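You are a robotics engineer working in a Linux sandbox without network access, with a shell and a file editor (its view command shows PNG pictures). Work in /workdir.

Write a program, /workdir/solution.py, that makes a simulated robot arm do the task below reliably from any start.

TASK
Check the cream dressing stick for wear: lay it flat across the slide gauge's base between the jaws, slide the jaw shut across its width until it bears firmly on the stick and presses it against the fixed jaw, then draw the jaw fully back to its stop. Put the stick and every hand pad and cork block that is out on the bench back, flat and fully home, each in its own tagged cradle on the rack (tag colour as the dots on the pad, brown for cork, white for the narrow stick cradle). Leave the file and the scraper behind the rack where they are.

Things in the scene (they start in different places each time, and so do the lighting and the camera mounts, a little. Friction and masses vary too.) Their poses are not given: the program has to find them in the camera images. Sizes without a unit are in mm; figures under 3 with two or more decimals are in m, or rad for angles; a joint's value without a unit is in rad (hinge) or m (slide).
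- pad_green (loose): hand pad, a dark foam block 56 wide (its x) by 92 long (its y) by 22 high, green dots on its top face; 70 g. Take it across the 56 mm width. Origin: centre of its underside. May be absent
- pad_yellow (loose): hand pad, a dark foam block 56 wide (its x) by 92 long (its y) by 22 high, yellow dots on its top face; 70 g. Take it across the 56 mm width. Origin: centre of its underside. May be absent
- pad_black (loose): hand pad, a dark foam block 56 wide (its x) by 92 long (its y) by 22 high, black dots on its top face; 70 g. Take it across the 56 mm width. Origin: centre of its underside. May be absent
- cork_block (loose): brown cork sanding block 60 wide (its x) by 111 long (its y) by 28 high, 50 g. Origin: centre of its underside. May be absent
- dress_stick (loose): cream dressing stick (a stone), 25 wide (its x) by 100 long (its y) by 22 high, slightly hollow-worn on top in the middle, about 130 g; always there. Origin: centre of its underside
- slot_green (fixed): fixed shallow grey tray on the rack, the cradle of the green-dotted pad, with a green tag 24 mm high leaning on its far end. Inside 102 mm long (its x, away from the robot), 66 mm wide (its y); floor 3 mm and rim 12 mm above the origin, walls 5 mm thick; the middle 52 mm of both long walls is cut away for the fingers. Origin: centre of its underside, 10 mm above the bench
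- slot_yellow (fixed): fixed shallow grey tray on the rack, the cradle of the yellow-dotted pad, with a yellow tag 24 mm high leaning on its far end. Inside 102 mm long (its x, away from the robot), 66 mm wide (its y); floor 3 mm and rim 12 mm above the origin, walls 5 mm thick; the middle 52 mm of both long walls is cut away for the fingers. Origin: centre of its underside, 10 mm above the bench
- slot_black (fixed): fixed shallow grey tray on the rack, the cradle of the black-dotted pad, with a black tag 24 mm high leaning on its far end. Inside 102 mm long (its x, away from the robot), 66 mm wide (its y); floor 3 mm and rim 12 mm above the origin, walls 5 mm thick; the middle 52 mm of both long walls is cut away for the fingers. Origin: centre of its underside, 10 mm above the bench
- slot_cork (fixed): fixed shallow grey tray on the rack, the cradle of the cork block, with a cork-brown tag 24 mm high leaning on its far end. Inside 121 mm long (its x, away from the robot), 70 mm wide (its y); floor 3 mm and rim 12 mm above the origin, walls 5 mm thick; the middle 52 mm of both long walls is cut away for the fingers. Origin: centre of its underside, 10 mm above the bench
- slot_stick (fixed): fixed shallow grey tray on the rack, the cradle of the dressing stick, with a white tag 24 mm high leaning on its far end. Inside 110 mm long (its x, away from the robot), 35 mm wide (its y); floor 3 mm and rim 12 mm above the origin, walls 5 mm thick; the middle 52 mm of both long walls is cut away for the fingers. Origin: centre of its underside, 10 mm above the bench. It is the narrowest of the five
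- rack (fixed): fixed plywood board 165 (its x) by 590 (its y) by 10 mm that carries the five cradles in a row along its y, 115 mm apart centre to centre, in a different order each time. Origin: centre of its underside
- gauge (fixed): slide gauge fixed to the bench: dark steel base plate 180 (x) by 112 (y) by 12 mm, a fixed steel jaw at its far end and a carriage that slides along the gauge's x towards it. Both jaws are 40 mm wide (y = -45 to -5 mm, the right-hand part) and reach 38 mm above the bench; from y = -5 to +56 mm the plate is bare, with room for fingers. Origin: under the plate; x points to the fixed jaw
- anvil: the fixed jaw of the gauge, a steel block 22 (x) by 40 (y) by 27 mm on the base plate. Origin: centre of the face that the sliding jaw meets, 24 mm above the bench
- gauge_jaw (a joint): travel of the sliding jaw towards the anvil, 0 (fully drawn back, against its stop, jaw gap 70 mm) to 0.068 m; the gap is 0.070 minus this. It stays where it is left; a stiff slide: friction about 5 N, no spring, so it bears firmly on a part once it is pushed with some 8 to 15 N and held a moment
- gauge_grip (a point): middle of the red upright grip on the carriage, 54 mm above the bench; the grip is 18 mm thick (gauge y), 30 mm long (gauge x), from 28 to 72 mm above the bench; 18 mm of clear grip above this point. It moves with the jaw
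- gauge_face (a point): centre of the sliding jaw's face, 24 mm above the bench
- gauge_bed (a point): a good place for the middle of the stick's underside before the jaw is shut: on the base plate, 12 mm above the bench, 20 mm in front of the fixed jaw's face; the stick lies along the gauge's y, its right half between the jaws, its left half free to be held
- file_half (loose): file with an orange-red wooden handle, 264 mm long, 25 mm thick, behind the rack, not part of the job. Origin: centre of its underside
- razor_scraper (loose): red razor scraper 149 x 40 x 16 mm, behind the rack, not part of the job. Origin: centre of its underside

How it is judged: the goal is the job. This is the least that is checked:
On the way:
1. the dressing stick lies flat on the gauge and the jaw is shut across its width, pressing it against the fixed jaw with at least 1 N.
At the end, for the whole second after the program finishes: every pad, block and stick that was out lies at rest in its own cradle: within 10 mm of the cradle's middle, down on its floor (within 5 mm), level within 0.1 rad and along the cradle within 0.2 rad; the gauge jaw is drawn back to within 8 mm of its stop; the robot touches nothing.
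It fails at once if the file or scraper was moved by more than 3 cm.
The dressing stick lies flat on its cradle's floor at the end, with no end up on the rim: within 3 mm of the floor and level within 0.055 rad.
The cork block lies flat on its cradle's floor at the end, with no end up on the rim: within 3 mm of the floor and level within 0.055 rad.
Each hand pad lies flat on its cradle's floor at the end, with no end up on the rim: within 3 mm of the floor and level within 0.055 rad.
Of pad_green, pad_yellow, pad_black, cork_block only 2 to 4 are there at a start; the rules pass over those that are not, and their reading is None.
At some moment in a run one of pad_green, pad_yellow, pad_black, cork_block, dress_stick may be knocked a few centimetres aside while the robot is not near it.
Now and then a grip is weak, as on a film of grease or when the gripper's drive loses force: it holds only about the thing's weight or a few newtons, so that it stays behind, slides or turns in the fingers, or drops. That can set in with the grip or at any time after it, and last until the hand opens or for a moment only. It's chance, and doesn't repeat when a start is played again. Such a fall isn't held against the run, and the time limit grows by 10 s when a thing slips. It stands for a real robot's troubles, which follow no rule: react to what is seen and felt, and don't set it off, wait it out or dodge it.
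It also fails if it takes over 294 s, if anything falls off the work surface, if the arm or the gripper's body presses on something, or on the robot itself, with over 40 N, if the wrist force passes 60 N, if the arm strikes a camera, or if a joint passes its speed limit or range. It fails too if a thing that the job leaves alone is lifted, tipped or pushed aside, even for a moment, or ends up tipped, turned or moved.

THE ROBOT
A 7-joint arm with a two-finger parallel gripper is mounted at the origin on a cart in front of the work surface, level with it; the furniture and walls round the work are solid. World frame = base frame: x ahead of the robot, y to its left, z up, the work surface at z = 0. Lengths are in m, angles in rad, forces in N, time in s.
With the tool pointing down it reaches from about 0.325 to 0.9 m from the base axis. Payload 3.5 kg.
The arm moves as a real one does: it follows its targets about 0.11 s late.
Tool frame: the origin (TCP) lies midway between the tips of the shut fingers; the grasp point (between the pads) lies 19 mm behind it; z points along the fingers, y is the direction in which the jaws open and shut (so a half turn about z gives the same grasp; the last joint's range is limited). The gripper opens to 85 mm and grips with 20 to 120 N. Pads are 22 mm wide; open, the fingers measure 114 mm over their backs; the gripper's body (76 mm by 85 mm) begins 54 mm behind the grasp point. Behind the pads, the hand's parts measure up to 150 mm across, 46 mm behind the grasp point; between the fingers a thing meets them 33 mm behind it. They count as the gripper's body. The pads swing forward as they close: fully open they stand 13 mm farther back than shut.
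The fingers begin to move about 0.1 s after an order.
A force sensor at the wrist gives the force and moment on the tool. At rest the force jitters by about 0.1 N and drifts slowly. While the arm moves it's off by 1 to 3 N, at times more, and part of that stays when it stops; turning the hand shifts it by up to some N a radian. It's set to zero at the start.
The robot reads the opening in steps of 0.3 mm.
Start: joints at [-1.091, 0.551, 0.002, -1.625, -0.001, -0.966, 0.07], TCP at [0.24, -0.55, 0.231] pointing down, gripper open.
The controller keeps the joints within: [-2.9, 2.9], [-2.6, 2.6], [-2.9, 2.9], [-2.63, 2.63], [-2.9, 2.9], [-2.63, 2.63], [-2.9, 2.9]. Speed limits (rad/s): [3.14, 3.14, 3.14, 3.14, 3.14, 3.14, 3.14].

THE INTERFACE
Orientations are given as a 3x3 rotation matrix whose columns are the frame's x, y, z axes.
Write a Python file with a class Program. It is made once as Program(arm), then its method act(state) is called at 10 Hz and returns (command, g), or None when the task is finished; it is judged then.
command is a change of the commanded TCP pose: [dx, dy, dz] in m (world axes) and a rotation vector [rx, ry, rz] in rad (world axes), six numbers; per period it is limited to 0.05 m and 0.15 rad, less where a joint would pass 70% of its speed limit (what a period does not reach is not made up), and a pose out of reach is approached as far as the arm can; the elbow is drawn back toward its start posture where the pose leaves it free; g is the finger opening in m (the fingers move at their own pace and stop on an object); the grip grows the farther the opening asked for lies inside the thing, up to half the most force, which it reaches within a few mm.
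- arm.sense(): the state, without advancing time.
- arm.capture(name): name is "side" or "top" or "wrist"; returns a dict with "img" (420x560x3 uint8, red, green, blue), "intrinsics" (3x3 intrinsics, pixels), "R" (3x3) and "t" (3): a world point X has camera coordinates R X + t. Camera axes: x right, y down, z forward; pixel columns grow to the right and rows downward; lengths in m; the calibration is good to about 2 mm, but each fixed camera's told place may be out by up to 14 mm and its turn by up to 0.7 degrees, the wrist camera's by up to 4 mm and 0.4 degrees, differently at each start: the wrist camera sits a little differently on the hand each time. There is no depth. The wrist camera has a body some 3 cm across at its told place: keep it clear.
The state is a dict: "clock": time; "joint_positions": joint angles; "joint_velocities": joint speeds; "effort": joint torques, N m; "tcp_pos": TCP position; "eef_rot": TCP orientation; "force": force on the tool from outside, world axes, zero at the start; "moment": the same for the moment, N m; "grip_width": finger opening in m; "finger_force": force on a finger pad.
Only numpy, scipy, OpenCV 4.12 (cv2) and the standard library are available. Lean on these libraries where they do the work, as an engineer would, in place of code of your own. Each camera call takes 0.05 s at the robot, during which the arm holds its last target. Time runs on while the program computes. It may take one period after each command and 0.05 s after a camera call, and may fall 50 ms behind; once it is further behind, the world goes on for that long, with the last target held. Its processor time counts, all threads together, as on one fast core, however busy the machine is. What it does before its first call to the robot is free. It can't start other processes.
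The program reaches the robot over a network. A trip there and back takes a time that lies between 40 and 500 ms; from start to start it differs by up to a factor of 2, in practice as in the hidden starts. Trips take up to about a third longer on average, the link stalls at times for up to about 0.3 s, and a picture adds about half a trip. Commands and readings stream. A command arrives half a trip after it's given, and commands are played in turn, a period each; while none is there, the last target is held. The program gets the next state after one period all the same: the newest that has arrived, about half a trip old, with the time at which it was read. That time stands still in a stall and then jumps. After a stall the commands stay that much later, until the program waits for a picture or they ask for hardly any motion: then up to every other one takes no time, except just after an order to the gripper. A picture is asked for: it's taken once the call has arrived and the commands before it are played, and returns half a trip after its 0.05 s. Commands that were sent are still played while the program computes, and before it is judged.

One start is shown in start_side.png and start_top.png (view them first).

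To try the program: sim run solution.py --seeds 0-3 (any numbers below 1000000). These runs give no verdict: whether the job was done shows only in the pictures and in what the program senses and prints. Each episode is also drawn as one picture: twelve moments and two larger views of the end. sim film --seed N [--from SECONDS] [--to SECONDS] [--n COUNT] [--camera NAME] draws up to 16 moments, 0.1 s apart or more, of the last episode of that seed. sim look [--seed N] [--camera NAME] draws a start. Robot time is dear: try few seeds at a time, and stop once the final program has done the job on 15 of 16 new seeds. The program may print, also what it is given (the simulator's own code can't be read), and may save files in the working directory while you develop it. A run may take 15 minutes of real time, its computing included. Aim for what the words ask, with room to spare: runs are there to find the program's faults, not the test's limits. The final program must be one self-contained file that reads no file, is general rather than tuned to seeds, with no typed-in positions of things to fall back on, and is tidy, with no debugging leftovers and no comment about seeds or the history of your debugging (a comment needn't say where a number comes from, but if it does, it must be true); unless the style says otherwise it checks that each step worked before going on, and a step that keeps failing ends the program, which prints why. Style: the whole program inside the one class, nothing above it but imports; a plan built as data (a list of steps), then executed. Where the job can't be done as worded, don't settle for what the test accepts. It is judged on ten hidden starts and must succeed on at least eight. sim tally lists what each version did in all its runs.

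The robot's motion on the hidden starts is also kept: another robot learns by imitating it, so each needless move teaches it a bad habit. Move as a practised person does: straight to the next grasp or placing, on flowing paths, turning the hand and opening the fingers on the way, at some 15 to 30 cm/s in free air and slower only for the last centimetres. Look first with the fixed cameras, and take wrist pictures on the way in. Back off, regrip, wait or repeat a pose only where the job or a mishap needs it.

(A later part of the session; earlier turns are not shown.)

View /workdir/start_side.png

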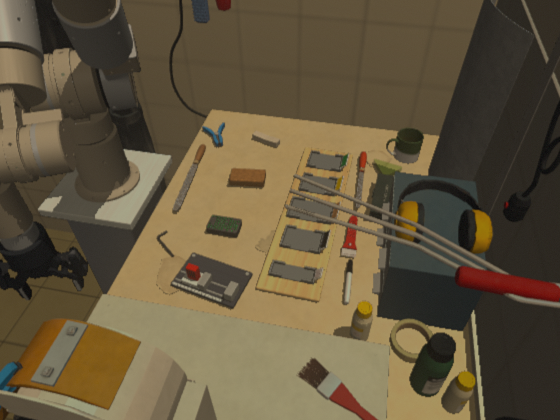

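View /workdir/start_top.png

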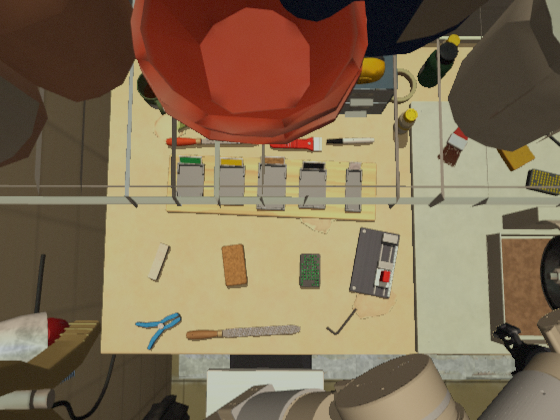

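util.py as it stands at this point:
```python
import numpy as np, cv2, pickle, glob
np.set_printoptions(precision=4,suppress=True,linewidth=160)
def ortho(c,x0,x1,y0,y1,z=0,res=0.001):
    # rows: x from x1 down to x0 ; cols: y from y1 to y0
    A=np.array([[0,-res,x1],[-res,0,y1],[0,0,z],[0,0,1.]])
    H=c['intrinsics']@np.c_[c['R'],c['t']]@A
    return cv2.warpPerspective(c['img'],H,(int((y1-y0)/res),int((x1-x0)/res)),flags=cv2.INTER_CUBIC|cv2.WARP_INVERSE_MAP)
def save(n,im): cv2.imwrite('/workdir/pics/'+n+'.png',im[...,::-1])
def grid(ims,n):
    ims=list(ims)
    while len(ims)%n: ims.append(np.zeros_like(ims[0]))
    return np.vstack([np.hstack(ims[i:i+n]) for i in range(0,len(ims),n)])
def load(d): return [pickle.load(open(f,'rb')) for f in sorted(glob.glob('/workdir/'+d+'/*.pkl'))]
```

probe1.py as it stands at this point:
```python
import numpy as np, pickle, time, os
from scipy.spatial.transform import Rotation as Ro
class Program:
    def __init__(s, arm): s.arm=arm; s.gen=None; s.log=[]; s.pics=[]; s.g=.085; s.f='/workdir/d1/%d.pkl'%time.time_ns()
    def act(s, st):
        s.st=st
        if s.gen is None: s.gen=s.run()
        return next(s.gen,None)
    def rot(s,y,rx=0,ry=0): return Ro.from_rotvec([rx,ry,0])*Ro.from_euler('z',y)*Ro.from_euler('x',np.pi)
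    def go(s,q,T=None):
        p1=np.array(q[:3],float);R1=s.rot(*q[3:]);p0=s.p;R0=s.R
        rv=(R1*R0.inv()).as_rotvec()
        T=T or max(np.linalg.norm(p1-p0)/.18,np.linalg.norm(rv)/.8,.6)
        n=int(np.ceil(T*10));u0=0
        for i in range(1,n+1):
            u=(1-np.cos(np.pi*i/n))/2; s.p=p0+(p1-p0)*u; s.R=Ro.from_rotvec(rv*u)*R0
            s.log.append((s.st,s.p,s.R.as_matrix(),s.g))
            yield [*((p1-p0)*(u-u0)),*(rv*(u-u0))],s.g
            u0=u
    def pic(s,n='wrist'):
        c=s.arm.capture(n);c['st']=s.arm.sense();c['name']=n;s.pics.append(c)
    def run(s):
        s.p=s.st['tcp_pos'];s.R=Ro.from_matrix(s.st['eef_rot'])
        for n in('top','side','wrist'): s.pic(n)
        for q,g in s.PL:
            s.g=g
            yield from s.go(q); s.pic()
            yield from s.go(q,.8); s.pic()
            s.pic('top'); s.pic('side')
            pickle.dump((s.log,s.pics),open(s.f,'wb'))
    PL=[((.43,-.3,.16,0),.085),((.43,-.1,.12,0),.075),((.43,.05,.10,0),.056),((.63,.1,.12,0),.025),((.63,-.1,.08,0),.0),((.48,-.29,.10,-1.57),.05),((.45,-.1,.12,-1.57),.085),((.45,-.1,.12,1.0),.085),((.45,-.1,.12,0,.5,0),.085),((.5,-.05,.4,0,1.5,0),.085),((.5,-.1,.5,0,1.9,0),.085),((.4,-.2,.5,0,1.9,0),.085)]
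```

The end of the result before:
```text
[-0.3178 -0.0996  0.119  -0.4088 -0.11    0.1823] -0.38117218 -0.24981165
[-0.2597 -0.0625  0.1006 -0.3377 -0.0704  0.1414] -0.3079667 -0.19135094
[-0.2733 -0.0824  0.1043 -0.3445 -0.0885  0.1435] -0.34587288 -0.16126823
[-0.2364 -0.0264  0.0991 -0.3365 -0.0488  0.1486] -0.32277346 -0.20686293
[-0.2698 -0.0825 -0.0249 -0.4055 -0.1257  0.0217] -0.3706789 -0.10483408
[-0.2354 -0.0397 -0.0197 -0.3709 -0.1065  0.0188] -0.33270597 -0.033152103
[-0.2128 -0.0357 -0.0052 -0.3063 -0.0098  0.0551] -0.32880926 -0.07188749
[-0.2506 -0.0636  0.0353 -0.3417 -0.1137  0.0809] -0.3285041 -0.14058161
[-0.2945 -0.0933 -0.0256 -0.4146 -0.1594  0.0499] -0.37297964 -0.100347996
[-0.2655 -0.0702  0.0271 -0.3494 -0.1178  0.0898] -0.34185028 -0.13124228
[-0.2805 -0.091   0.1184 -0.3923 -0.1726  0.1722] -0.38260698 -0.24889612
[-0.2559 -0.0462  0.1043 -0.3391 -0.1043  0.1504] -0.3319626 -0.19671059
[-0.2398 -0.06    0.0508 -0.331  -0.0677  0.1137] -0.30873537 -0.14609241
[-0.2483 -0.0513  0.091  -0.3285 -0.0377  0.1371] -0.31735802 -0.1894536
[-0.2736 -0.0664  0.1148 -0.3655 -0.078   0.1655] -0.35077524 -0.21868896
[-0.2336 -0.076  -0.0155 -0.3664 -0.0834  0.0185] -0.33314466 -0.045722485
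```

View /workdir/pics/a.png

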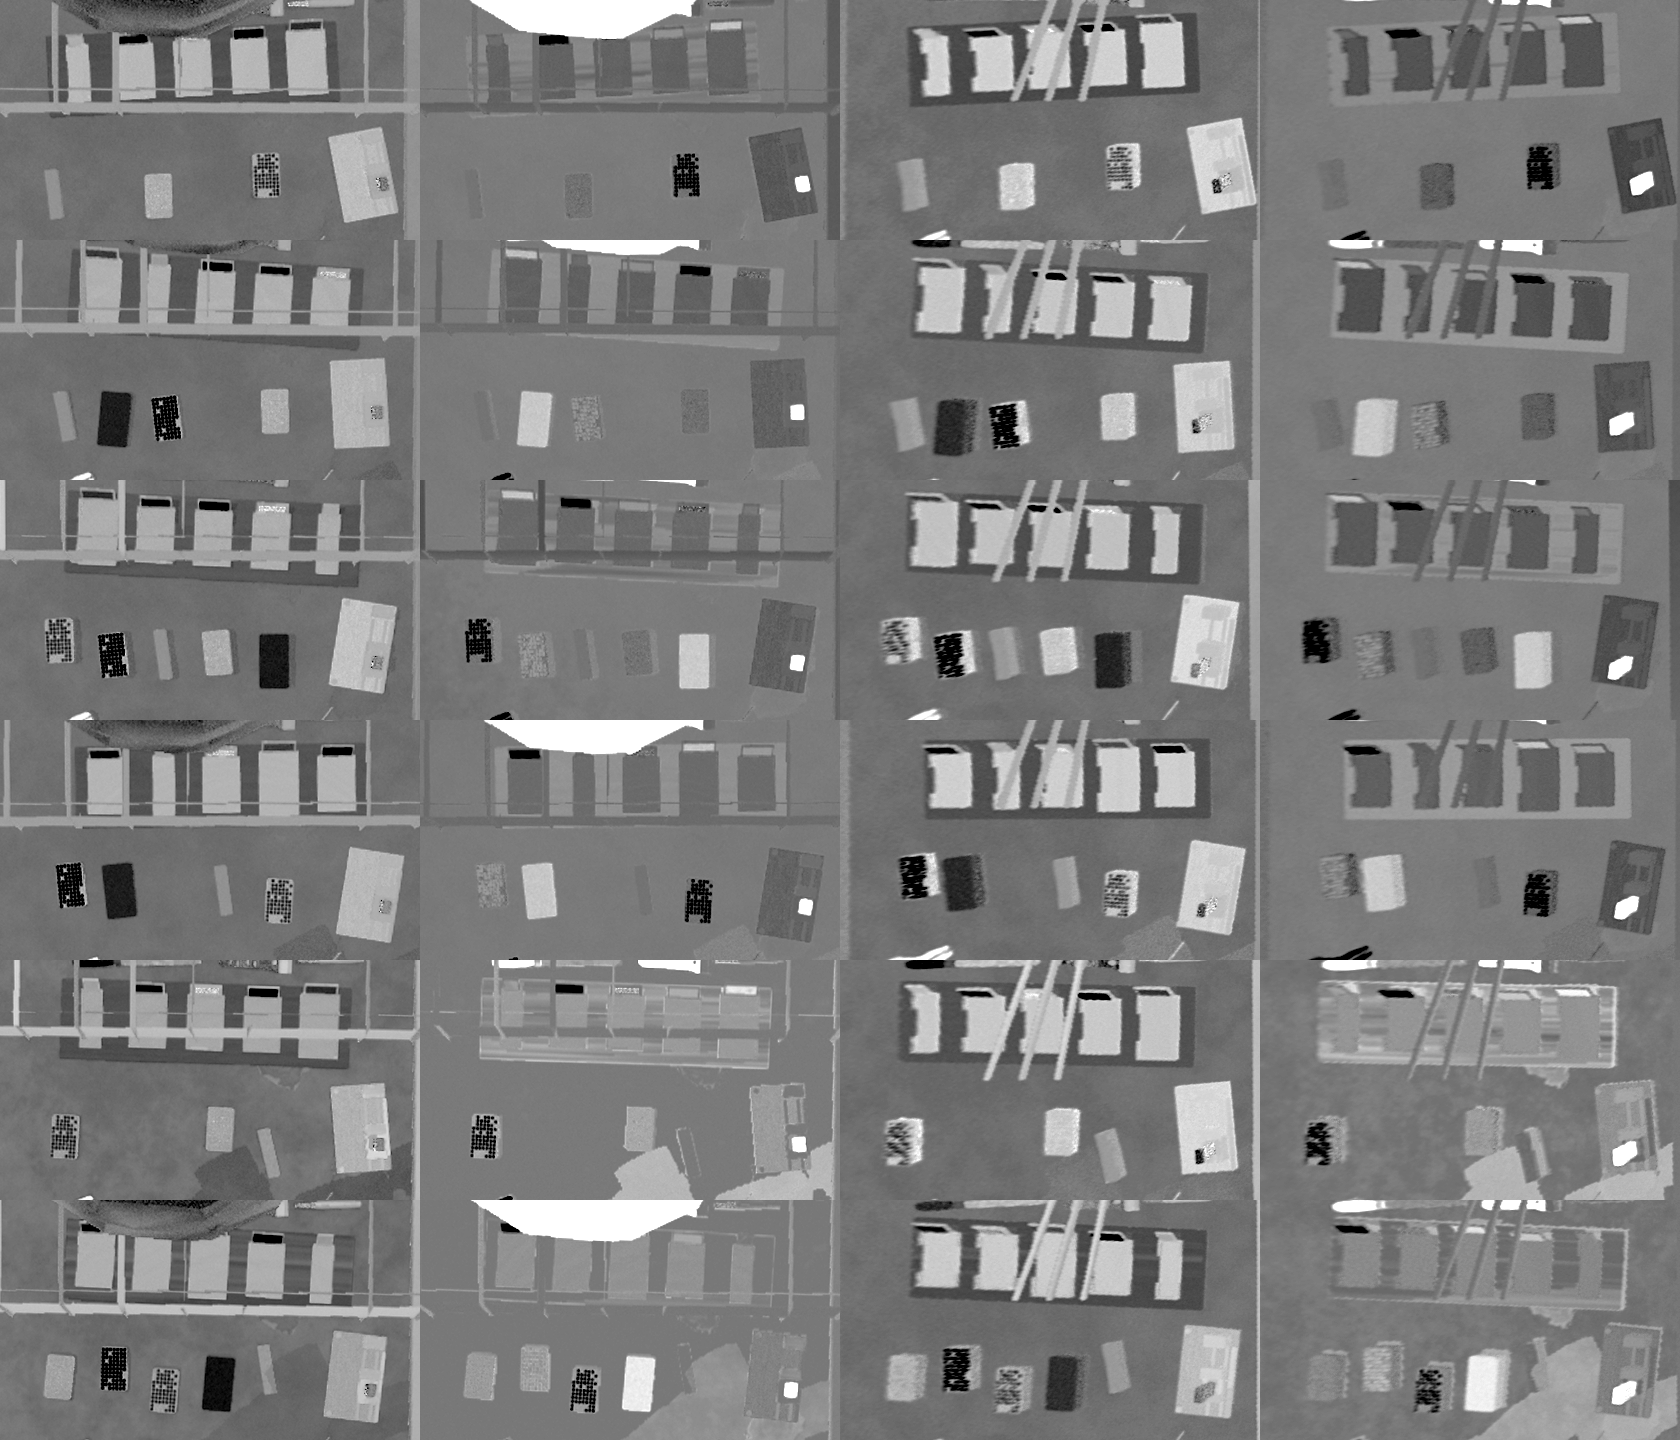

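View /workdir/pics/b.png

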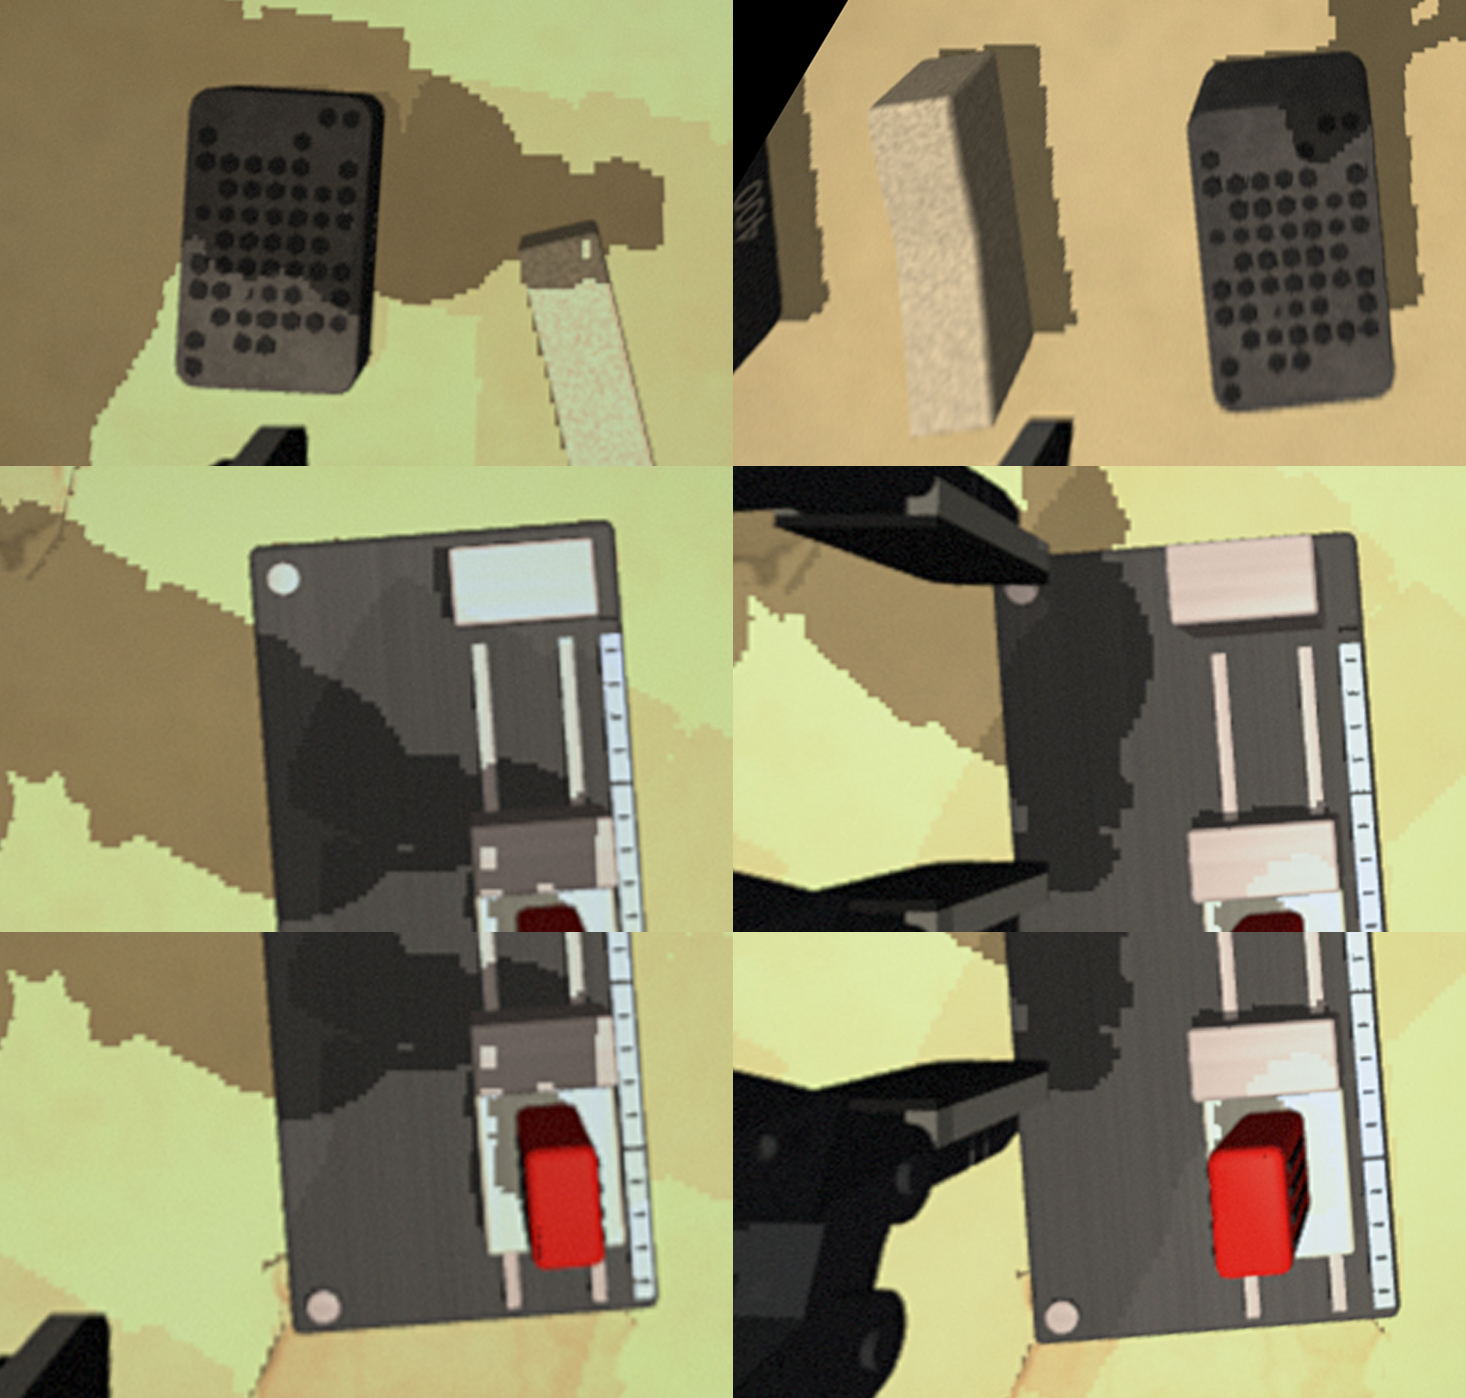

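```bash
cd /workdir; export OMP_NUM_THREADS=1; cat > p_head.py <<'E'
from itertools import product
from types import SimpleNamespace

import cv2
import numpy as np
from scipy.ndimage import uniform_filter1d
from scipy.optimize import least_squares, linear_sum_assignment
from scipy.sparse.csgraph import breadth_first_order, connected_components
from scipy.spatial.transform import Rotation


class Program:
    """Gauges the dressing stick and puts it, the pads and the cork block into their cradles.

    A pose is (x, y, z, yaw, pitch, roll). A thing's frame lies in the middle of its
    underside, x along its length. The hand's frame lies at the TCP, x towards the wrist
    camera and z up the fingers; the hand's pitch is called its lean.
    """

    # Length, width and height. A cradle's inside is 10 mm longer and wider than its thing.
    SIZE = {"green": (0.092, 0.056, 0.022), "yellow": (0.092, 0.056, 0.022),
            "black": (0.092, 0.056, 0.022), "cork": (0.111, 0.060, 0.028),
            "stick": (0.100, 0.025, 0.022)}
    DOT_GRID = np.array([11, 7])
    DOT_PITCH = np.array([0.00775, 0.00715])
    DOT_HEIGHT = 0.0222
    CRADLE_PITCH, CRADLE_FLOOR, CRADLE_RIM = 0.115, 0.013, 0.022

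    # The gauge, in its own frame; GRIP_X holds with the jaw at its stop.
    PLATE = (0.180, 0.112, 0.012)
    GRIP = (0.030, 0.018, 0.044)
    ANVIL_X, GRIP_X, JAW_Y, GRIP_FOOT = 0.062, -0.050, -0.025, 0.028

    # A fingertip's outline in the hand's frame, fully open: front, inner face, end.
    FINGERTIP = (0.011, 0.0427, 0.013)

E
cat > p_vis.py <<'E'
    # ------------------------------------------------------------------ geometry

    @staticmethod
    def pose(x=0.0, y=0.0, z=0.0, yaw=0.0, pitch=0.0, roll=0.0):
        return np.array([x, y, z, yaw, pitch, roll], float)

    @staticmethod
    def matrix(pose):
        (ca, cb, cc), (sa, sb, sc) = np.cos(pose[3:]), np.sin(pose[3:])
        return np.array([[ca * cb, ca * sb * sc - sa * cc, ca * sb * cc + sa * sc, pose[0]],
                         [sa * cb, sa * sb * sc + ca * cc, sa * sb * cc - ca * sc, pose[1]],
                         [-sb, cb * sc, cb * cc, pose[2]],
                         [0.0, 0.0, 0.0, 1.0]])

    @staticmethod
    def pose_of(matrix):
        return np.r_[matrix[:3, 3], Rotation.from_matrix(matrix[:3, :3]).as_euler("ZYX")]

    def compose(self, frame, pose):
        return self.pose_of(self.matrix(frame) @ self.matrix(pose))

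    def relative(self, frame, pose):
        return self.pose_of(np.linalg.solve(self.matrix(frame), self.matrix(pose)))

    def to_world(self, frame, points):
        return np.asarray(points) @ self.matrix(frame)[:3, :3].T + frame[:3]

    def covers(self, frame, size, points):
        """Which points lie over a rectangle about the frame's origin."""
        local = (points[..., :2] - frame[:2]) @ self.matrix(self.pose(yaw=frame[3]))[:2, :2]
        return (abs(local[..., 0]) < size[0] / 2) & (abs(local[..., 1]) < size[1] / 2)

    @staticmethod
    def facing(pose, yaw):
        """The same block, described with whichever end points nearer to the given yaw."""
        turns = round((yaw - pose[3]) / np.pi)
        return np.r_[pose[:3], pose[3] + turns * np.pi, pose[4:] * (-1) ** turns]

    @staticmethod
    def lattice(xs, ys, zs):
        return np.stack(np.meshgrid(xs, ys, zs, indexing="ij"), -1).reshape(-1, 3).astype(float)

    def corners(self, size, grow=0.0):
        x, y = size[0] / 2 + grow, size[1] / 2 + grow
        return self.lattice([-x, x], [-y, y], [0, size[2]])

    def cradle(self, name, rack=None):
        """The pose of a thing that is fully home."""
        place = self.pose(y=(self.order.index(name) - 2) * self.CRADLE_PITCH, z=self.CRADLE_FLOOR)
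        return self.compose(self.rack if rack is None else rack, place)

    # ------------------------------------------------------------------ pictures

    def view(self, camera):
        """Take a picture. Its log colour ratios, blue and red over green, hardly show shadows."""
        shot = self.arm.capture(camera)
        told = np.r_[np.c_[shot["R"], shot["t"]], [[0, 0, 0, 1]]]
        log = cv2.log(cv2.GaussianBlur(shot["img"].astype(np.float32), (3, 3), 0.7) + 4)
        red, light, blue = cv2.split(log)
        view = SimpleNamespace(K=np.asarray(shot["intrinsics"]), T=told, light=light,
                               blue=blue - light, red=red - light,
                               free=np.ones(light.shape, np.float32))
        if camera == "wrist":
            if self.mount is None:
                self.mount = told @ self.matrix(self.hand())
                self.mount_error = self.calibrate(view)
            view.T = self.mount_error @ told
            view.hand = self.pose_of(np.linalg.solve(told, self.mount))
            self.hide_hand(view)
        view.eye = np.linalg.inv(view.T)[:3, 3]
        bench = self.lattice(np.arange(0.32, 0.84, 0.015), np.arange(-0.37, 0.4, 0.015), [0])
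        if self.rack is not None:
            bench = bench[~self.covers(self.rack, (0.19, 0.61), bench)
                          & ~self.covers(self.gauge, (0.2, 0.13), bench)]
        pixels = self.project(view, bench)
        pixels = pixels[self.sample(view.free, pixels) > 0.99]
        if len(pixels):
            for channel in (view.light, view.blue, view.red):
                channel -= np.median(self.sample(channel, pixels))
        return view

    @staticmethod
    def project(view, points):
        rays = (points @ view.T[:3, :3].T + view.T[:3, 3]) @ view.K.T
        return rays[..., :2] / np.maximum(rays[..., 2:], 0.01)

    @staticmethod
    def sample(image, pixels):
        grid = np.float32(pixels if pixels.ndim == 3 else pixels[None])
        return cv2.remap(image, grid, None, cv2.INTER_LINEAR).reshape(pixels.shape[:-1])

    def hide(self, view, frame, points):
        pixels = np.int32(self.project(view, self.to_world(frame, points)))
        cv2.fillConvexPoly(view.free, cv2.convexHull(pixels), 0)

    def hide_hand(self, view):
        half = self.state["grip_width"] / 2
        tip = self.tip_setback(2 * half)
        pad = self.lattice([-0.013, 0.012], [half - 0.001, half + 0.009], [tip - 0.001, tip + 0.04])
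        link = np.r_[self.lattice([-0.021, 0.021], [half - 0.001, half + 0.03], [tip + 0.036]),
                     self.lattice([-0.021, 0.021], [0.004, 0.07], [0.08])]
        for side in ([1, 1, 1], [1, -1, 1]):
            self.hide(view, view.hand, pad * side)
            self.hide(view, view.hand, link * side)
        self.hide(view, view.hand, self.lattice([-0.03, 0.017], [-0.04, 0.04], [0.07]))

    def plan_view(self, view, centre, reach, step):
        """A level grid of points about a centre, and their pixels."""
        xs, ys = (centre[i] + np.arange(-reach[i], reach[i], step) for i in (0, 1))
        points = self.lattice(xs, ys, [centre[2]]).reshape(len(xs), len(ys), 3)
        return points, self.project(view, points)

    def search(self, view, likeness, size, centre, reach, yaws, places=(0.0,), step=0.003):
        """Where a rectangle (or a row of them) best stands out in a 0..1 map: pose and score."""
        span = int((np.hypot(*size[:2]) / 2 + 0.012) / step)
        rows, cols = span + int(0.2 * max(places) / step), span + int(max(places) / step)
        points, pixels = self.plan_view(view, centre, np.add(reach, (rows * step, cols * step)), step)
        image = self.sample(np.float32(likeness - 0.4) * view.free, pixels)
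        cells = step * np.moveaxis(np.mgrid[-rows:rows + 1, -cols:cols + 1], 0, -1)
        best = None, -np.inf
        for yaw in yaws:
            frames = [self.pose(-y * np.sin(yaw), y * np.cos(yaw), yaw=yaw) for y in places]
            inside, around = (np.any([self.covers(f, np.add(size, grow), cells) for f in frames], 0)
                              for grow in (0, 0.024))
            ring = around & ~inside
            kernel = np.float32(inside / inside.sum() - ring / ring.sum())
            _, score, _, (col, row) = cv2.minMaxLoc(cv2.matchTemplate(image, kernel, cv2.TM_CCORR))
            if score > best[1]:
                best = self.pose(*points[row + rows, col + cols, :2], yaw=yaw), score
        return best

    def outline(self, view, frame, size, corner=0.006):
        """Points on a block's silhouette, in its frame, each with a neighbour along the edge."""
        eye = np.linalg.solve(self.matrix(frame), np.r_[view.eye, 1])
        edges = []
        for axis, sign in product((0, 1), (-1, 1)):
            half = size[1 - axis] / 2 - corner
            points = np.zeros((max(7, int(half / 0.002)), 3))
            points[:, axis] = sign * size[axis] / 2
            points[:, 1 - axis] = np.linspace(-half, half, len(points))
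            points[:, 2] = 0 if sign * eye[axis] > size[axis] / 2 else size[2]
            along = 0.001 * sign * np.array([[0, 1, 0], [-1, 0, 0]][axis])
            edges.append(np.stack([points, points + along], 1))
        return np.concatenate(edges)

    @staticmethod
    def solve(misfit, start, prior, spread, scale):
        """Robustly fit those parameters that have a spread, drawn gently towards a prior."""
        spread = np.asarray(spread, float)
        axes = np.diag(spread)[spread > 0]
        base = misfit(start)
        slope = np.stack([(misfit(start + 0.01 * axis) - base) / 0.01 for axis in axes], 1)
        slope = np.r_[slope, np.eye(len(axes))]
        base = np.r_[base, (start - prior)[spread > 0] / spread[spread > 0]]
        fit = least_squares(lambda x: base + slope @ x, np.zeros(len(axes)), lambda x: slope.copy(),
                            loss="cauchy", f_scale=scale, ftol=1e-3, max_nfev=15)
        return start + fit.x @ axes

    def snap(self, view, likeness, drawn, prior, spread, radii):
        """Fit drawn(parameters), an outline in pixels, to where a 0..1 map falls off outwards.

        Returns the parameters, which outline points are in sight and which of them agree.
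        """
        fit = prior
        for radius in radii:
            pixels, ahead = np.moveaxis(drawn(fit), 1, 0)
            along = (ahead - pixels) / np.linalg.norm(ahead - pixels, axis=1, keepdims=True)
            out = along[:, ::-1] * [-1, 1]
            steps = np.arange(-radius - 2, radius + 2.1, 0.5)
            rays = pixels[:, None] + steps[:, None] * out[:, None]
            profile = np.mean([self.sample(likeness, rays + k * along[:, None]) for k in (-2, 0, 2)], 0)
            free = self.sample(view.free, rays) > 0.99
            fall = (profile[:, :-8] - profile[:, 8:]) * (free[:, :-8] & free[:, 8:])
            fall, steps = uniform_filter1d(fall, 5), steps[4:-4]
            peak = np.argmax(fall * (1 - 0.3 * (steps / max(radius, 10)) ** 2), 1)
            seen = free[:, len(steps) // 2:len(steps) // 2 + 9].all(1)
            found = seen & (fall[np.arange(len(peak)), peak] > 0.2)
            edge = pixels + steps[peak, None] * out

            def misfit(parameters):
                return np.sum((drawn(parameters)[:, 0] - edge) * out, 1) * found

            fit = self.solve(misfit, fit, prior, spread, max(radius / 4, 1.0))
        return fit, seen, found & (abs(misfit(fit)) < 2.5)

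    def snap_solid(self, view, likeness, edges, prior, spread, radii):
        return self.snap(view, likeness, lambda pose: self.project(view, self.to_world(pose, edges)),
                         prior, spread, radii)

    def calibrate(self, view):
        """How the wrist camera really sits on the hand, from the open fingertips' outline."""
        front, inner, end = self.FINGERTIP
        corner = np.array([front, inner, end])
        lines = [np.linspace(corner + [0, 0.0055, 0], corner + [0, 0.002, 0], 8),
                 np.linspace(corner - [0.003, 0, 0], corner - [0.016, 0, 0], 10)]
        left = np.concatenate([np.stack([line[:-1], line[1:]], 1) for line in lines])
        edges = np.r_[left[:, ::-1], left * [1, -1, 1]]

        def drawn(error):
            return self.project(SimpleNamespace(K=view.K, T=self.matrix(error) @ self.mount), edges)

        finger = np.clip((view.blue + 0.33) / 0.2, 0, 1)
        error, _, agree = self.snap(view, finger, drawn, self.pose(),
                                    [0.003] * 3 + [0.004] * 3, (20, 14, 8, 4, 3))
        return self.matrix(error if agree.mean() > 0.6 else self.pose())

    # ------------------------------------------------------------------ finding things

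    @staticmethod
    def likeness(view, name):
        """How much each pixel has the named colour, 0..1."""
        blue, red = view.blue, view.red
        if name == "stick":
            value = 1.6 - abs(blue - 0.125) / 0.055
        elif name == "cork":
            value = np.minimum(3.5 - abs(red - blue - 0.65) / 0.1, (-blue - 0.12) / 0.08)
        elif name == "green":
            value = np.minimum((-red - 0.3) / 0.3, (0.15 - blue) / 0.15)
        elif name == "yellow":
            value = np.minimum((-blue - 0.5) / 0.4, (0.45 - abs(red)) / 0.1)
        elif name == "black":
            value = np.minimum((-view.light - 1.2) / 0.4, blue / 0.1)
        elif name == "red":
            value = (red - 0.4) / 0.6
        else:
            value = (blue - 0.02) / 0.18
        return np.clip(value, 0, 1)

    def read_tags(self, view, rack):
        """Votes for which thing (columns) each cradle (rows) belongs to."""
        tag = self.lattice(np.arange(0.054, 0.084, 0.002), np.arange(-0.024, 0.025, 0.002), [0.033])
        flanks = self.lattice(np.arange(-0.04, 0.041, 0.004), [-0.033, 0.033], [self.CRADLE_FLOOR])
        places = self.lattice([0], np.arange(-2, 3) * self.CRADLE_PITCH, [0])[:, None]
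        votes = []
        for name in self.SIZE:
            likeness, patch = self.likeness(view, name), tag
            if name == "stick":
                likeness, patch = 0.4 * (1 - self.likeness(view, "grey")), flanks
            votes.append(self.sample(likeness, self.project(view, self.to_world(rack, places + patch))).mean(1))
        return np.transpose(votes)

    def fit_rack(self, view, prior, spread, radii):
        edges = []
        for place, name in enumerate(self.order):
            size = np.r_[np.add(self.SIZE[name][:2], 0.02), 0.012]
            edge = self.outline(view, self.cradle(name, prior), size, 0.003)
            edge = edge[(edge[:, 0, 0] < size[0] / 2 - 0.015) & (abs(abs(edge[:, 0, 0]) - 0.026) > 0.006)]
            edge[(abs(edge[:, 0, 0]) < 0.026) & (edge[:, 0, 2] > 0), :, 2] = 0.003
            edges.append(edge + [0, (place - 2) * self.CRADLE_PITCH, 0.01])
        return self.snap_solid(view, np.clip((view.blue + 0.06) / 0.28, 0, 1), np.concatenate(edges),
                               prior, spread, radii)

    def fit_gauge(self, view, prior, spread, radii):
        return self.snap_solid(view, self.likeness(view, "grey"), self.outline(view, prior, self.PLATE),
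                               prior, spread, radii)

    def grip_pose(self, travel, gauge=None):
        return self.compose(self.gauge if gauge is None else gauge,
                            self.pose(self.GRIP_X + travel, self.JAW_Y, self.GRIP_FOOT))

    def fit_travel(self, view, gauge):
        """The jaw's travel, from the red grip; None if that is not in sight."""
        red = self.likeness(view, "red")
        travels = np.arange(-0.006, 0.07, 0.002)
        top = self.lattice(np.linspace(-0.015, 0.015, 11), [-0.005, 0, 0.005], [self.GRIP[2]])
        tops = self.to_world(self.grip_pose(0, gauge), self.lattice(travels, [0], [0])[:, None] + top)
        cover = self.sample(red, self.project(view, tops)).mean(1)
        start = np.mean(travels[cover >= 0.95 * cover.max()], keepdims=True)
        edges = self.outline(view, self.grip_pose(start[0], gauge), self.GRIP, 0.004)
        travel, _, agree = self.snap(
            view, red, lambda t: self.project(view, self.to_world(self.grip_pose(t[0], gauge), edges)),
            start, [0.02], (8, 3))
        return travel[0] if cover.max() > 0.5 and agree.sum() > 4 else None

    def find(self, view, name, near, reach, spread):
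        """The pose of a thing in a wrist picture, within reach of a guess; None if not seen."""
        finder = self.find_plain if name in ("cork", "stick") else self.find_dotted
        pose = finder(view, name, near, reach, spread)
        return None if pose is None else self.facing(pose, near[3])

    def find_plain(self, view, name, near, reach, spread):
        """The stick or the cork block, by colour and silhouette."""
        size, pose = self.SIZE[name], near
        if reach:
            pose, score = self.search(view, self.likeness(view, name), np.add(size, 0.004),
                                      near[:3] + [0, 0, size[2] / 2], (reach, reach),
                                      near[3] + np.arange(-10, 10) * np.pi / 20)
            if score < 0.2:
                return None
            pose[2] = near[2]
        tint, band = (view.blue, 0.1) if name == "stick" else (view.red - view.blue, 0.4)
        face = self.lattice(np.linspace(-0.4, 0.4, 15), np.linspace(-0.3, 0.3, 5), [1]) * size
        for radii in ((20, 10), (6, 3)):
            pixels = self.project(view, self.to_world(pose, face))
            pixels = pixels[self.sample(self.likeness(view, name) * view.free, pixels) > 0.1]
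            if len(pixels) < 12:
                return None
            alike = np.clip(1.1 - abs(tint - np.median(self.sample(tint, pixels))) / band, 0, 1)
            edges = self.outline(view, pose, size, 0.004)
            pose, seen, agree = self.snap_solid(view, alike, edges, pose, spread, radii)
        ends = abs(edges[:, 0, 0]) > size[0] / 2 - 0.001
        return pose if agree.sum() > max(18, 0.65 * seen.sum()) and agree[ends].sum() > 3 else None

    def find_dots(self, view, name, near, reach):
        """The largest patch of a pad's dots: their pixels and their rows and columns."""
        step = 0.0008
        points, pixels = self.plan_view(view, near[:3] + [0, 0, self.DOT_HEIGHT], [reach + 0.06] * 2, step)
        source = -view.light if name == "black" else self.likeness(view, name)
        image = cv2.GaussianBlur(self.sample(source, pixels), (0, 0), 1.0)
        blob = cv2.GaussianBlur(image, (0, 0), 1.6) - cv2.GaussianBlur(image, (0, 0), 3.2)
        disc = cv2.getStructuringElement(cv2.MORPH_ELLIPSE, (9, 9))
        xx, yy, xy = (cv2.Sobel(blob, -1, *order, ksize=5) for order in ((2, 0), (0, 2), (1, 1)))
        peaks = (blob == cv2.dilate(blob, disc)) & (blob > 0.03) & (xx * yy - xy ** 2 > 0.18 * (xx + yy) ** 2)
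        peaks &= self.sample(view.free, pixels) > 0.99
        if name == "black":
            coloured = self.sample(self.likeness(view, "green") + self.likeness(view, "yellow"), pixels)
            peaks &= (cv2.blur(self.sample(view.blue, pixels), (7, 7)) > 0.17) & (cv2.blur(coloured, (17, 17)) < 0.05)
        spots, pixels = points[peaks][:, :2] @ [1, 1j], pixels[peaks]
        if len(spots) < 15:
            return None
        links = spots[None] - spots[:, None]
        linked = abs(abs(links) - self.DOT_PITCH.mean()) < 0.0017
        links *= np.exp(-1j * np.angle(np.sum(links[linked] ** 4)) / 4) / self.DOT_PITCH.mean()
        linked &= abs(links - np.round(links)) < 0.28
        patch = connected_components(linked)[1]
        members, parents = breadth_first_order(linked, np.argmax(patch == np.bincount(patch).argmax()))
        if len(members) < 15:
            return None
        index = np.zeros(len(spots), complex)
        for dot in members[1:]:
            index[dot] = index[parents[dot]] + np.round(links[parents[dot], dot])
        mapping, _ = cv2.findHomography(pixels[members], np.c_[index.real, index.imag][members], cv2.RANSAC, 0.2)
        if mapping is None:
            return None
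        index = cv2.perspectiveTransform(pixels[None], mapping)[0]
        good = (np.linalg.norm(index - np.round(index), axis=1) < 0.2) & (abs(index).max(1) < 12)
        return (pixels[good], np.round(index[good])) if good.sum() >= 18 else None

    def find_dotted(self, view, name, near, reach, spread):
        """A pad, by its lattice of dots. Some dots are worn off, so its dark outline has a say."""
        dots = self.find_dots(view, name, near, reach)
        if dots is None:
            return None
        pixels, index = dots
        shifts = self.lattice(np.arange(-11, 12), np.arange(-11, 12), [0])[:, None, :2]
        layouts = np.r_[index - shifts, index[:, ::-1] * [1, -1] - shifts]
        on_pad = (abs(layouts) <= self.DOT_GRID // 2).all(2)
        counts = on_pad.sum(1)
        rays = np.c_[pixels, np.ones(len(pixels))] @ np.linalg.inv(view.K).T @ view.T[:3, :3]
        spots = view.eye + rays * (near[2] + self.DOT_HEIGHT - view.eye[2]) / rays[:, 2:]
        best = None, 18
        for k in np.argsort(-counts)[:4]:
            if counts[k] < max(counts.max() - 2, 15):
                break
            model = np.c_[layouts[k] * self.DOT_PITCH, np.full(len(index), self.DOT_HEIGHT)][on_pad[k]]
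            flat, _ = cv2.estimateAffinePartial2D(np.float32(model[:, :2]), np.float32(spots[on_pad[k], :2]))
            prior = pose = self.pose(*flat[:, 2], near[2], np.arctan2(flat[1, 0], flat[0, 0]))

            def misfit(guess):
                return (self.project(view, self.to_world(guess, model)) - pixels[on_pad[k]]).ravel()

            for scale in (4.0, 1.0):
                pose = self.solve(misfit, pose, prior, spread, scale)
            edge = self.outline(view, pose, self.SIZE[name])[:, 0]
            inner, outer = (self.project(view, self.to_world(pose, edge * [f, f, 1])) for f in (0.95, 1.05))
            contrast = np.clip(self.sample(view.light, outer) - self.sample(view.light, inner), -0.5, 0.5)
            seen = self.sample(view.free, outer) * self.sample(view.free, inner)
            score = counts[k] + 20 * np.mean(contrast * seen)
            if score > best[1] and np.median(abs(misfit(pose))) < 1.5:
                best = pose, score
        return best[0]

    @staticmethod
    def tip_setback(opening):
        """How far the fingertips stand behind the TCP."""
        return float(np.interp(opening, [0, 0.025, 0.04, 0.056, 0.07, 0.085], [0, 0.0005, 0.002, 0.0045, 0.008, 0.013]))

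    def hand(self):
        """The measured pose of the hand."""
        frame = np.c_[np.asarray(self.state["eef_rot"]) * [1, -1, -1], self.state["tcp_pos"]]
        return self.pose_of(frame)
E
cat > vt.py <<'E'
from util import *
import time
from types import SimpleNamespace as NS
exec(open('p_head.py').read()+open('p_vis.py').read())
def mk(w,st):
    p=Program();p.mount=None;p.rack=None;p.state=st;p.arm=NS(capture=lambda n:p.shot);p.shot=w;p.v0=p.view('wrist');return p
def vw(p,c,n='wrist'):
    p.shot=c;p.state=c.get('st',p.state);return p.view(n)
E
cat > t1.py <<'E'
from vt import *
E=np.array([Program.pose_of(mk(d['wrist'],d['st']).mount_error) for d in load('d0')])*1e3;print(E.round(1),E.mean(0),E.min(0),E.max(0))
for (L,P),near,idx in zip(load('d1'),[(.45,-.02),(.43,-.02)],[(3,4,5,6,13,14,15,16,17,18),(1,2,3,4,5,6)]):
    W=[c for c in P if c['name']=='wrist'];p=mk(W[0],W[0]['st']);print(p.pose_of(p.mount_error))
    for i in idx:
        t=time.time();v=vw(p,W[i]);t1=time.time();r=p.find(v,'black',p.pose(*near),.05,[.03,.03,.02,.3,.2,.2]);t2=time.time();s=p.find(v,'stick',p.pose(.42,near[1]+(-.1 if near[0]>.44 else .1)),.05,[.03,.03,0,.3,0,0]);print(i,r,s,np.array([t1-t,t2-t1,time.time()-t2]).round(3))
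E
python3 t1.py
```

```text
[[ -3.4   3.9  -2.1  -4.2  -1.   -0.4]
 [  0.6   4.3  -2.   -4.3  -0.3  -0.4]
 [ -0.1   4.8  -0.7   0.2   0.   -0.4]
 [ -0.7   2.3  -3.6  -4.2  -0.6  -0.4]
 [  0.3  -1.1  -1.   -2.8  -0.2   0.3]
 [ -0.8   0.5   1.1  -5.   -0.5  -0.2]
 [  0.3   2.9  -4.7  -6.2  -0.2  -0.5]
 [ -1.7   2.4  -2.5  -4.2  -0.9  -0.5]
 [ -2.1   3.3  -2.3  -1.7  -0.6  -0.4]
 [  0.8   2.4  -2.2  -1.9  -0.   -0.5]
 [ -3.2   3.8   0.6  -1.8  -0.7  -0.3]
 [  0.3   4.8   0.3   0.9   0.2  -0.3]
 [ -1.    1.6  -4.5  -1.2  -0.5  -0.4]
 [  1.3   2.6  -2.9   0.5   0.6  -0.4]
 [  6.8   4.5 -16.7  61.    0.6  -0.3]
 [ -4.3   2.2  -3.6  -1.1  -0.7  -0.4]] [-0.4233  2.8296 -2.9211  1.4898 -0.2877 -0.3595] [ -4.2801  -1.0898 -16.7459  -6.1937  -0.9799  -0.5053] [ 6.8426  4.7836  1.0805 60.988   0.6496  0.269 ]
[ 0.0003 -0.001  -0.001  -0.002  -0.0002  0.0003]
3 [ 0.4458 -0.0206 -0.002  -0.0631  0.0043  0.0148] [ 0.3976 -0.1187  0.      0.2334  0.      0.    ] [0.005 0.044 0.074]
4 [ 0.4458 -0.0207 -0.0019 -0.0638  0.0054  0.0102] [ 0.3976 -0.1187  0.      0.2311  0.      0.    ] [0.006 0.03  0.076]
5 [ 0.4447 -0.0197 -0.0018 -0.0619 -0.001  -0.0104] None [0.006 0.028 0.068]
6 [ 0.4449 -0.0197 -0.0011 -0.0607 -0.0071 -0.0242] None [0.005 0.027 0.066]
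13 [ 0.444  -0.0219 -0.0017 -0.0616  0.0037  0.021 ] [ 0.3971 -0.1195  0.      0.2347  0.      0.    ] [0.006 0.036 0.063]
14 [ 0.444  -0.0222 -0.0013 -0.0642 -0.0013  0.0205] [ 0.397  -0.1195  0.      0.2347  0.      0.    ] [0.005 0.027 0.065]
15 [ 0.4456 -0.0185 -0.0013 -0.0669 -0.0016  0.0276] [ 0.3968 -0.1166  0.      0.2311  0.      0.    ] [0.005 0.033 0.082]
16 [ 0.4448 -0.0188 -0.0023 -0.0637  0.0242  0.012 ] [ 0.3969 -0.1166  0.      0.2314  0.      0.    ] [0.007 0.033 0.071]
17 [ 0.4457 -0.0203 -0.0015 -0.0666 -0.0002  0.0141] [ 0.3971 -0.1192  0.      0.2577  0.      0.    ] [0.005 0.025 0.073]
18 [ 0.4459 -0.0205 -0.0012 -0.0673 -0.0054  0.0156] [ 0.3972 -0.1192  0.      0.2576  0.      0.    ] [0.006 0.029 0.07 ]
[-0.0002  0.0048 -0.0006  0.0004  0.0001 -0.0004]
1 None None [0.006 0.018 0.118]
2 None None [0.004 0.009 0.095]
3 [ 0.4284 -0.0175 -0.0022  0.0934 -0.0041 -0.0001] None [0.01  0.031 0.086]
4 [ 0.4283 -0.0177 -0.0022  0.0945 -0.0054 -0.0021] None [0.008 0.036 0.078]
5 None None [0.006 0.013 0.062]
6 None None [0.007 0.014 0.064]
```

```bash
cd /workdir; export OMP_NUM_THREADS=1; python3 - <<'E'
s=open('/workdir/probe1.py').read()
s=s[:s.index('    PL=')]+"    PL=[((.43,-.29,.13,0),.085),((.47,-.29,.1,1.57),.07),((.43,-.08,.1,1.57),.056),((.45,-.05,.1,2.3),.04),((.42,-.03,.07,0),.025),((.46,.0,.08,0,0,.5),.0),((.37,-.05,.15,0),.085),((.43,-.0,.1,-1.57),.085),((.6,-.05,.2,0),.085)]\n"
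s=s.replace("s.pic('top'); s.pic('side')","pass").replace("s.go(q); s.pic()","s.go(q)").replace(",.8); s",",.3); s").replace('d1','d2')
open('/workdir/probe3.py','w').write(s)
s=open('/workdir/p_vis.py').read()
a=s.index("        slope = np.r_[slope, np.eye");b=s.index("    def snap(")
s=s[:a]+'''        offset = (start - prior)[spread > 0] / spread[spread > 0]
        change = np.zeros(len(axes))
        for width in np.geomspace(3 * scale, scale, 8):
            weighted = slope.T / (1 + ((base + slope @ change) / width) ** 2)
            change = -np.linalg.solve(weighted @ slope + np.eye(len(axes)), weighted @ base + offset)
        return start + change @ axes

'''+s[b:]
open('/workdir/p_vis.py','w').write(s)
E
sed -i 's/least_squares, //' p_head.py; mkdir -p d2; sim run probe3.py --seeds 12-13; python3 t1.py | head -17; cat > t2.py <<'E'
from vt import *
ims=[]
for L,P in load('d2'):
    W=[c for c in P if c['name']=='wrist'];ims+=[c['img'] for c in W[1:]]
save('a',cv2.resize(grid(ims,5),None,fx=.7,fy=.7))
P=load('d1')[1][1];W=[c for c in P if c['name']=='wrist'];p=mk(W[0],W[0]['st']);v=vw(p,W[4]);print(v.blue[190:200,90:100].mean(),v.blue[240:250,170:190].mean(),v.blue[190:200,430:450].mean(),v.red[190:200,430:450].mean())
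E
python3 t2.py
```

View /workdir/pics/a.png

```text
seed 12: ran (19.82 s)
  peaks (forces smoothed over 0.04 s; joint_speed as a share of its limit): {'wrist_N': 2.16, 'joint_speed': 0.49}
seed 13: ran (19.82 s)
  peaks (forces smoothed over 0.04 s; joint_speed as a share of its limit): {'wrist_N': 2.16, 'joint_speed': 0.49}
seed 12 drawn, picture: /workdir/pics/film_23_12.png
seed 13 drawn, picture: /workdir/pics/film_23_13.png
2 run
[[-3.3  3.7 -2.1 -4.1 -1.9 -1. ]
 [ 0.6  4.1 -2.  -4.  -0.6 -1.1]
 [-0.1  4.7 -0.7 -0.3 -0.  -1.2]
 [-0.6  2.2 -3.6 -4.1 -1.  -0.8]
 [ 0.3 -1.1 -1.  -2.5 -0.3  0.3]
 [-0.7  0.5  1.  -4.  -0.8 -0.2]
 [ 0.4  2.9 -4.6 -4.8 -0.8 -1. ]
 [-1.6  2.4 -2.5 -3.3 -1.2 -0.8]
 [-2.   3.3 -2.2 -1.8 -0.9 -0.9]
 [ 3.2  1.4 -9.3  2.4  1.1 -0.9]
 [-3.1  3.8  0.6 -1.9 -1.2 -0.9]
 [ 0.4  4.7  0.3  1.   0.2 -1.1]
 [-1.   1.6 -4.4 -1.2 -0.6 -0.7]
 [ 1.3  2.6 -2.9  0.5  0.7 -0.8]
 [ 0.   0.   0.   0.   0.   0. ]
 [-4.1  2.2 -3.6 -0.7 -1.5 -0.7]] [-0.649   2.4275 -2.2966 -1.801  -0.5477 -0.7378] [-4.1366 -1.102  -9.2676 -4.8266 -1.8604 -1.2303] [3.1576 4.6594 1.0271 2.4466 1.136  0.297 ]
[ 0.0003 -0.001  -0.001  -0.002  -0.0002  0.0003]
0.12238652 0.0021087932 -0.22107813 0.23577625
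```

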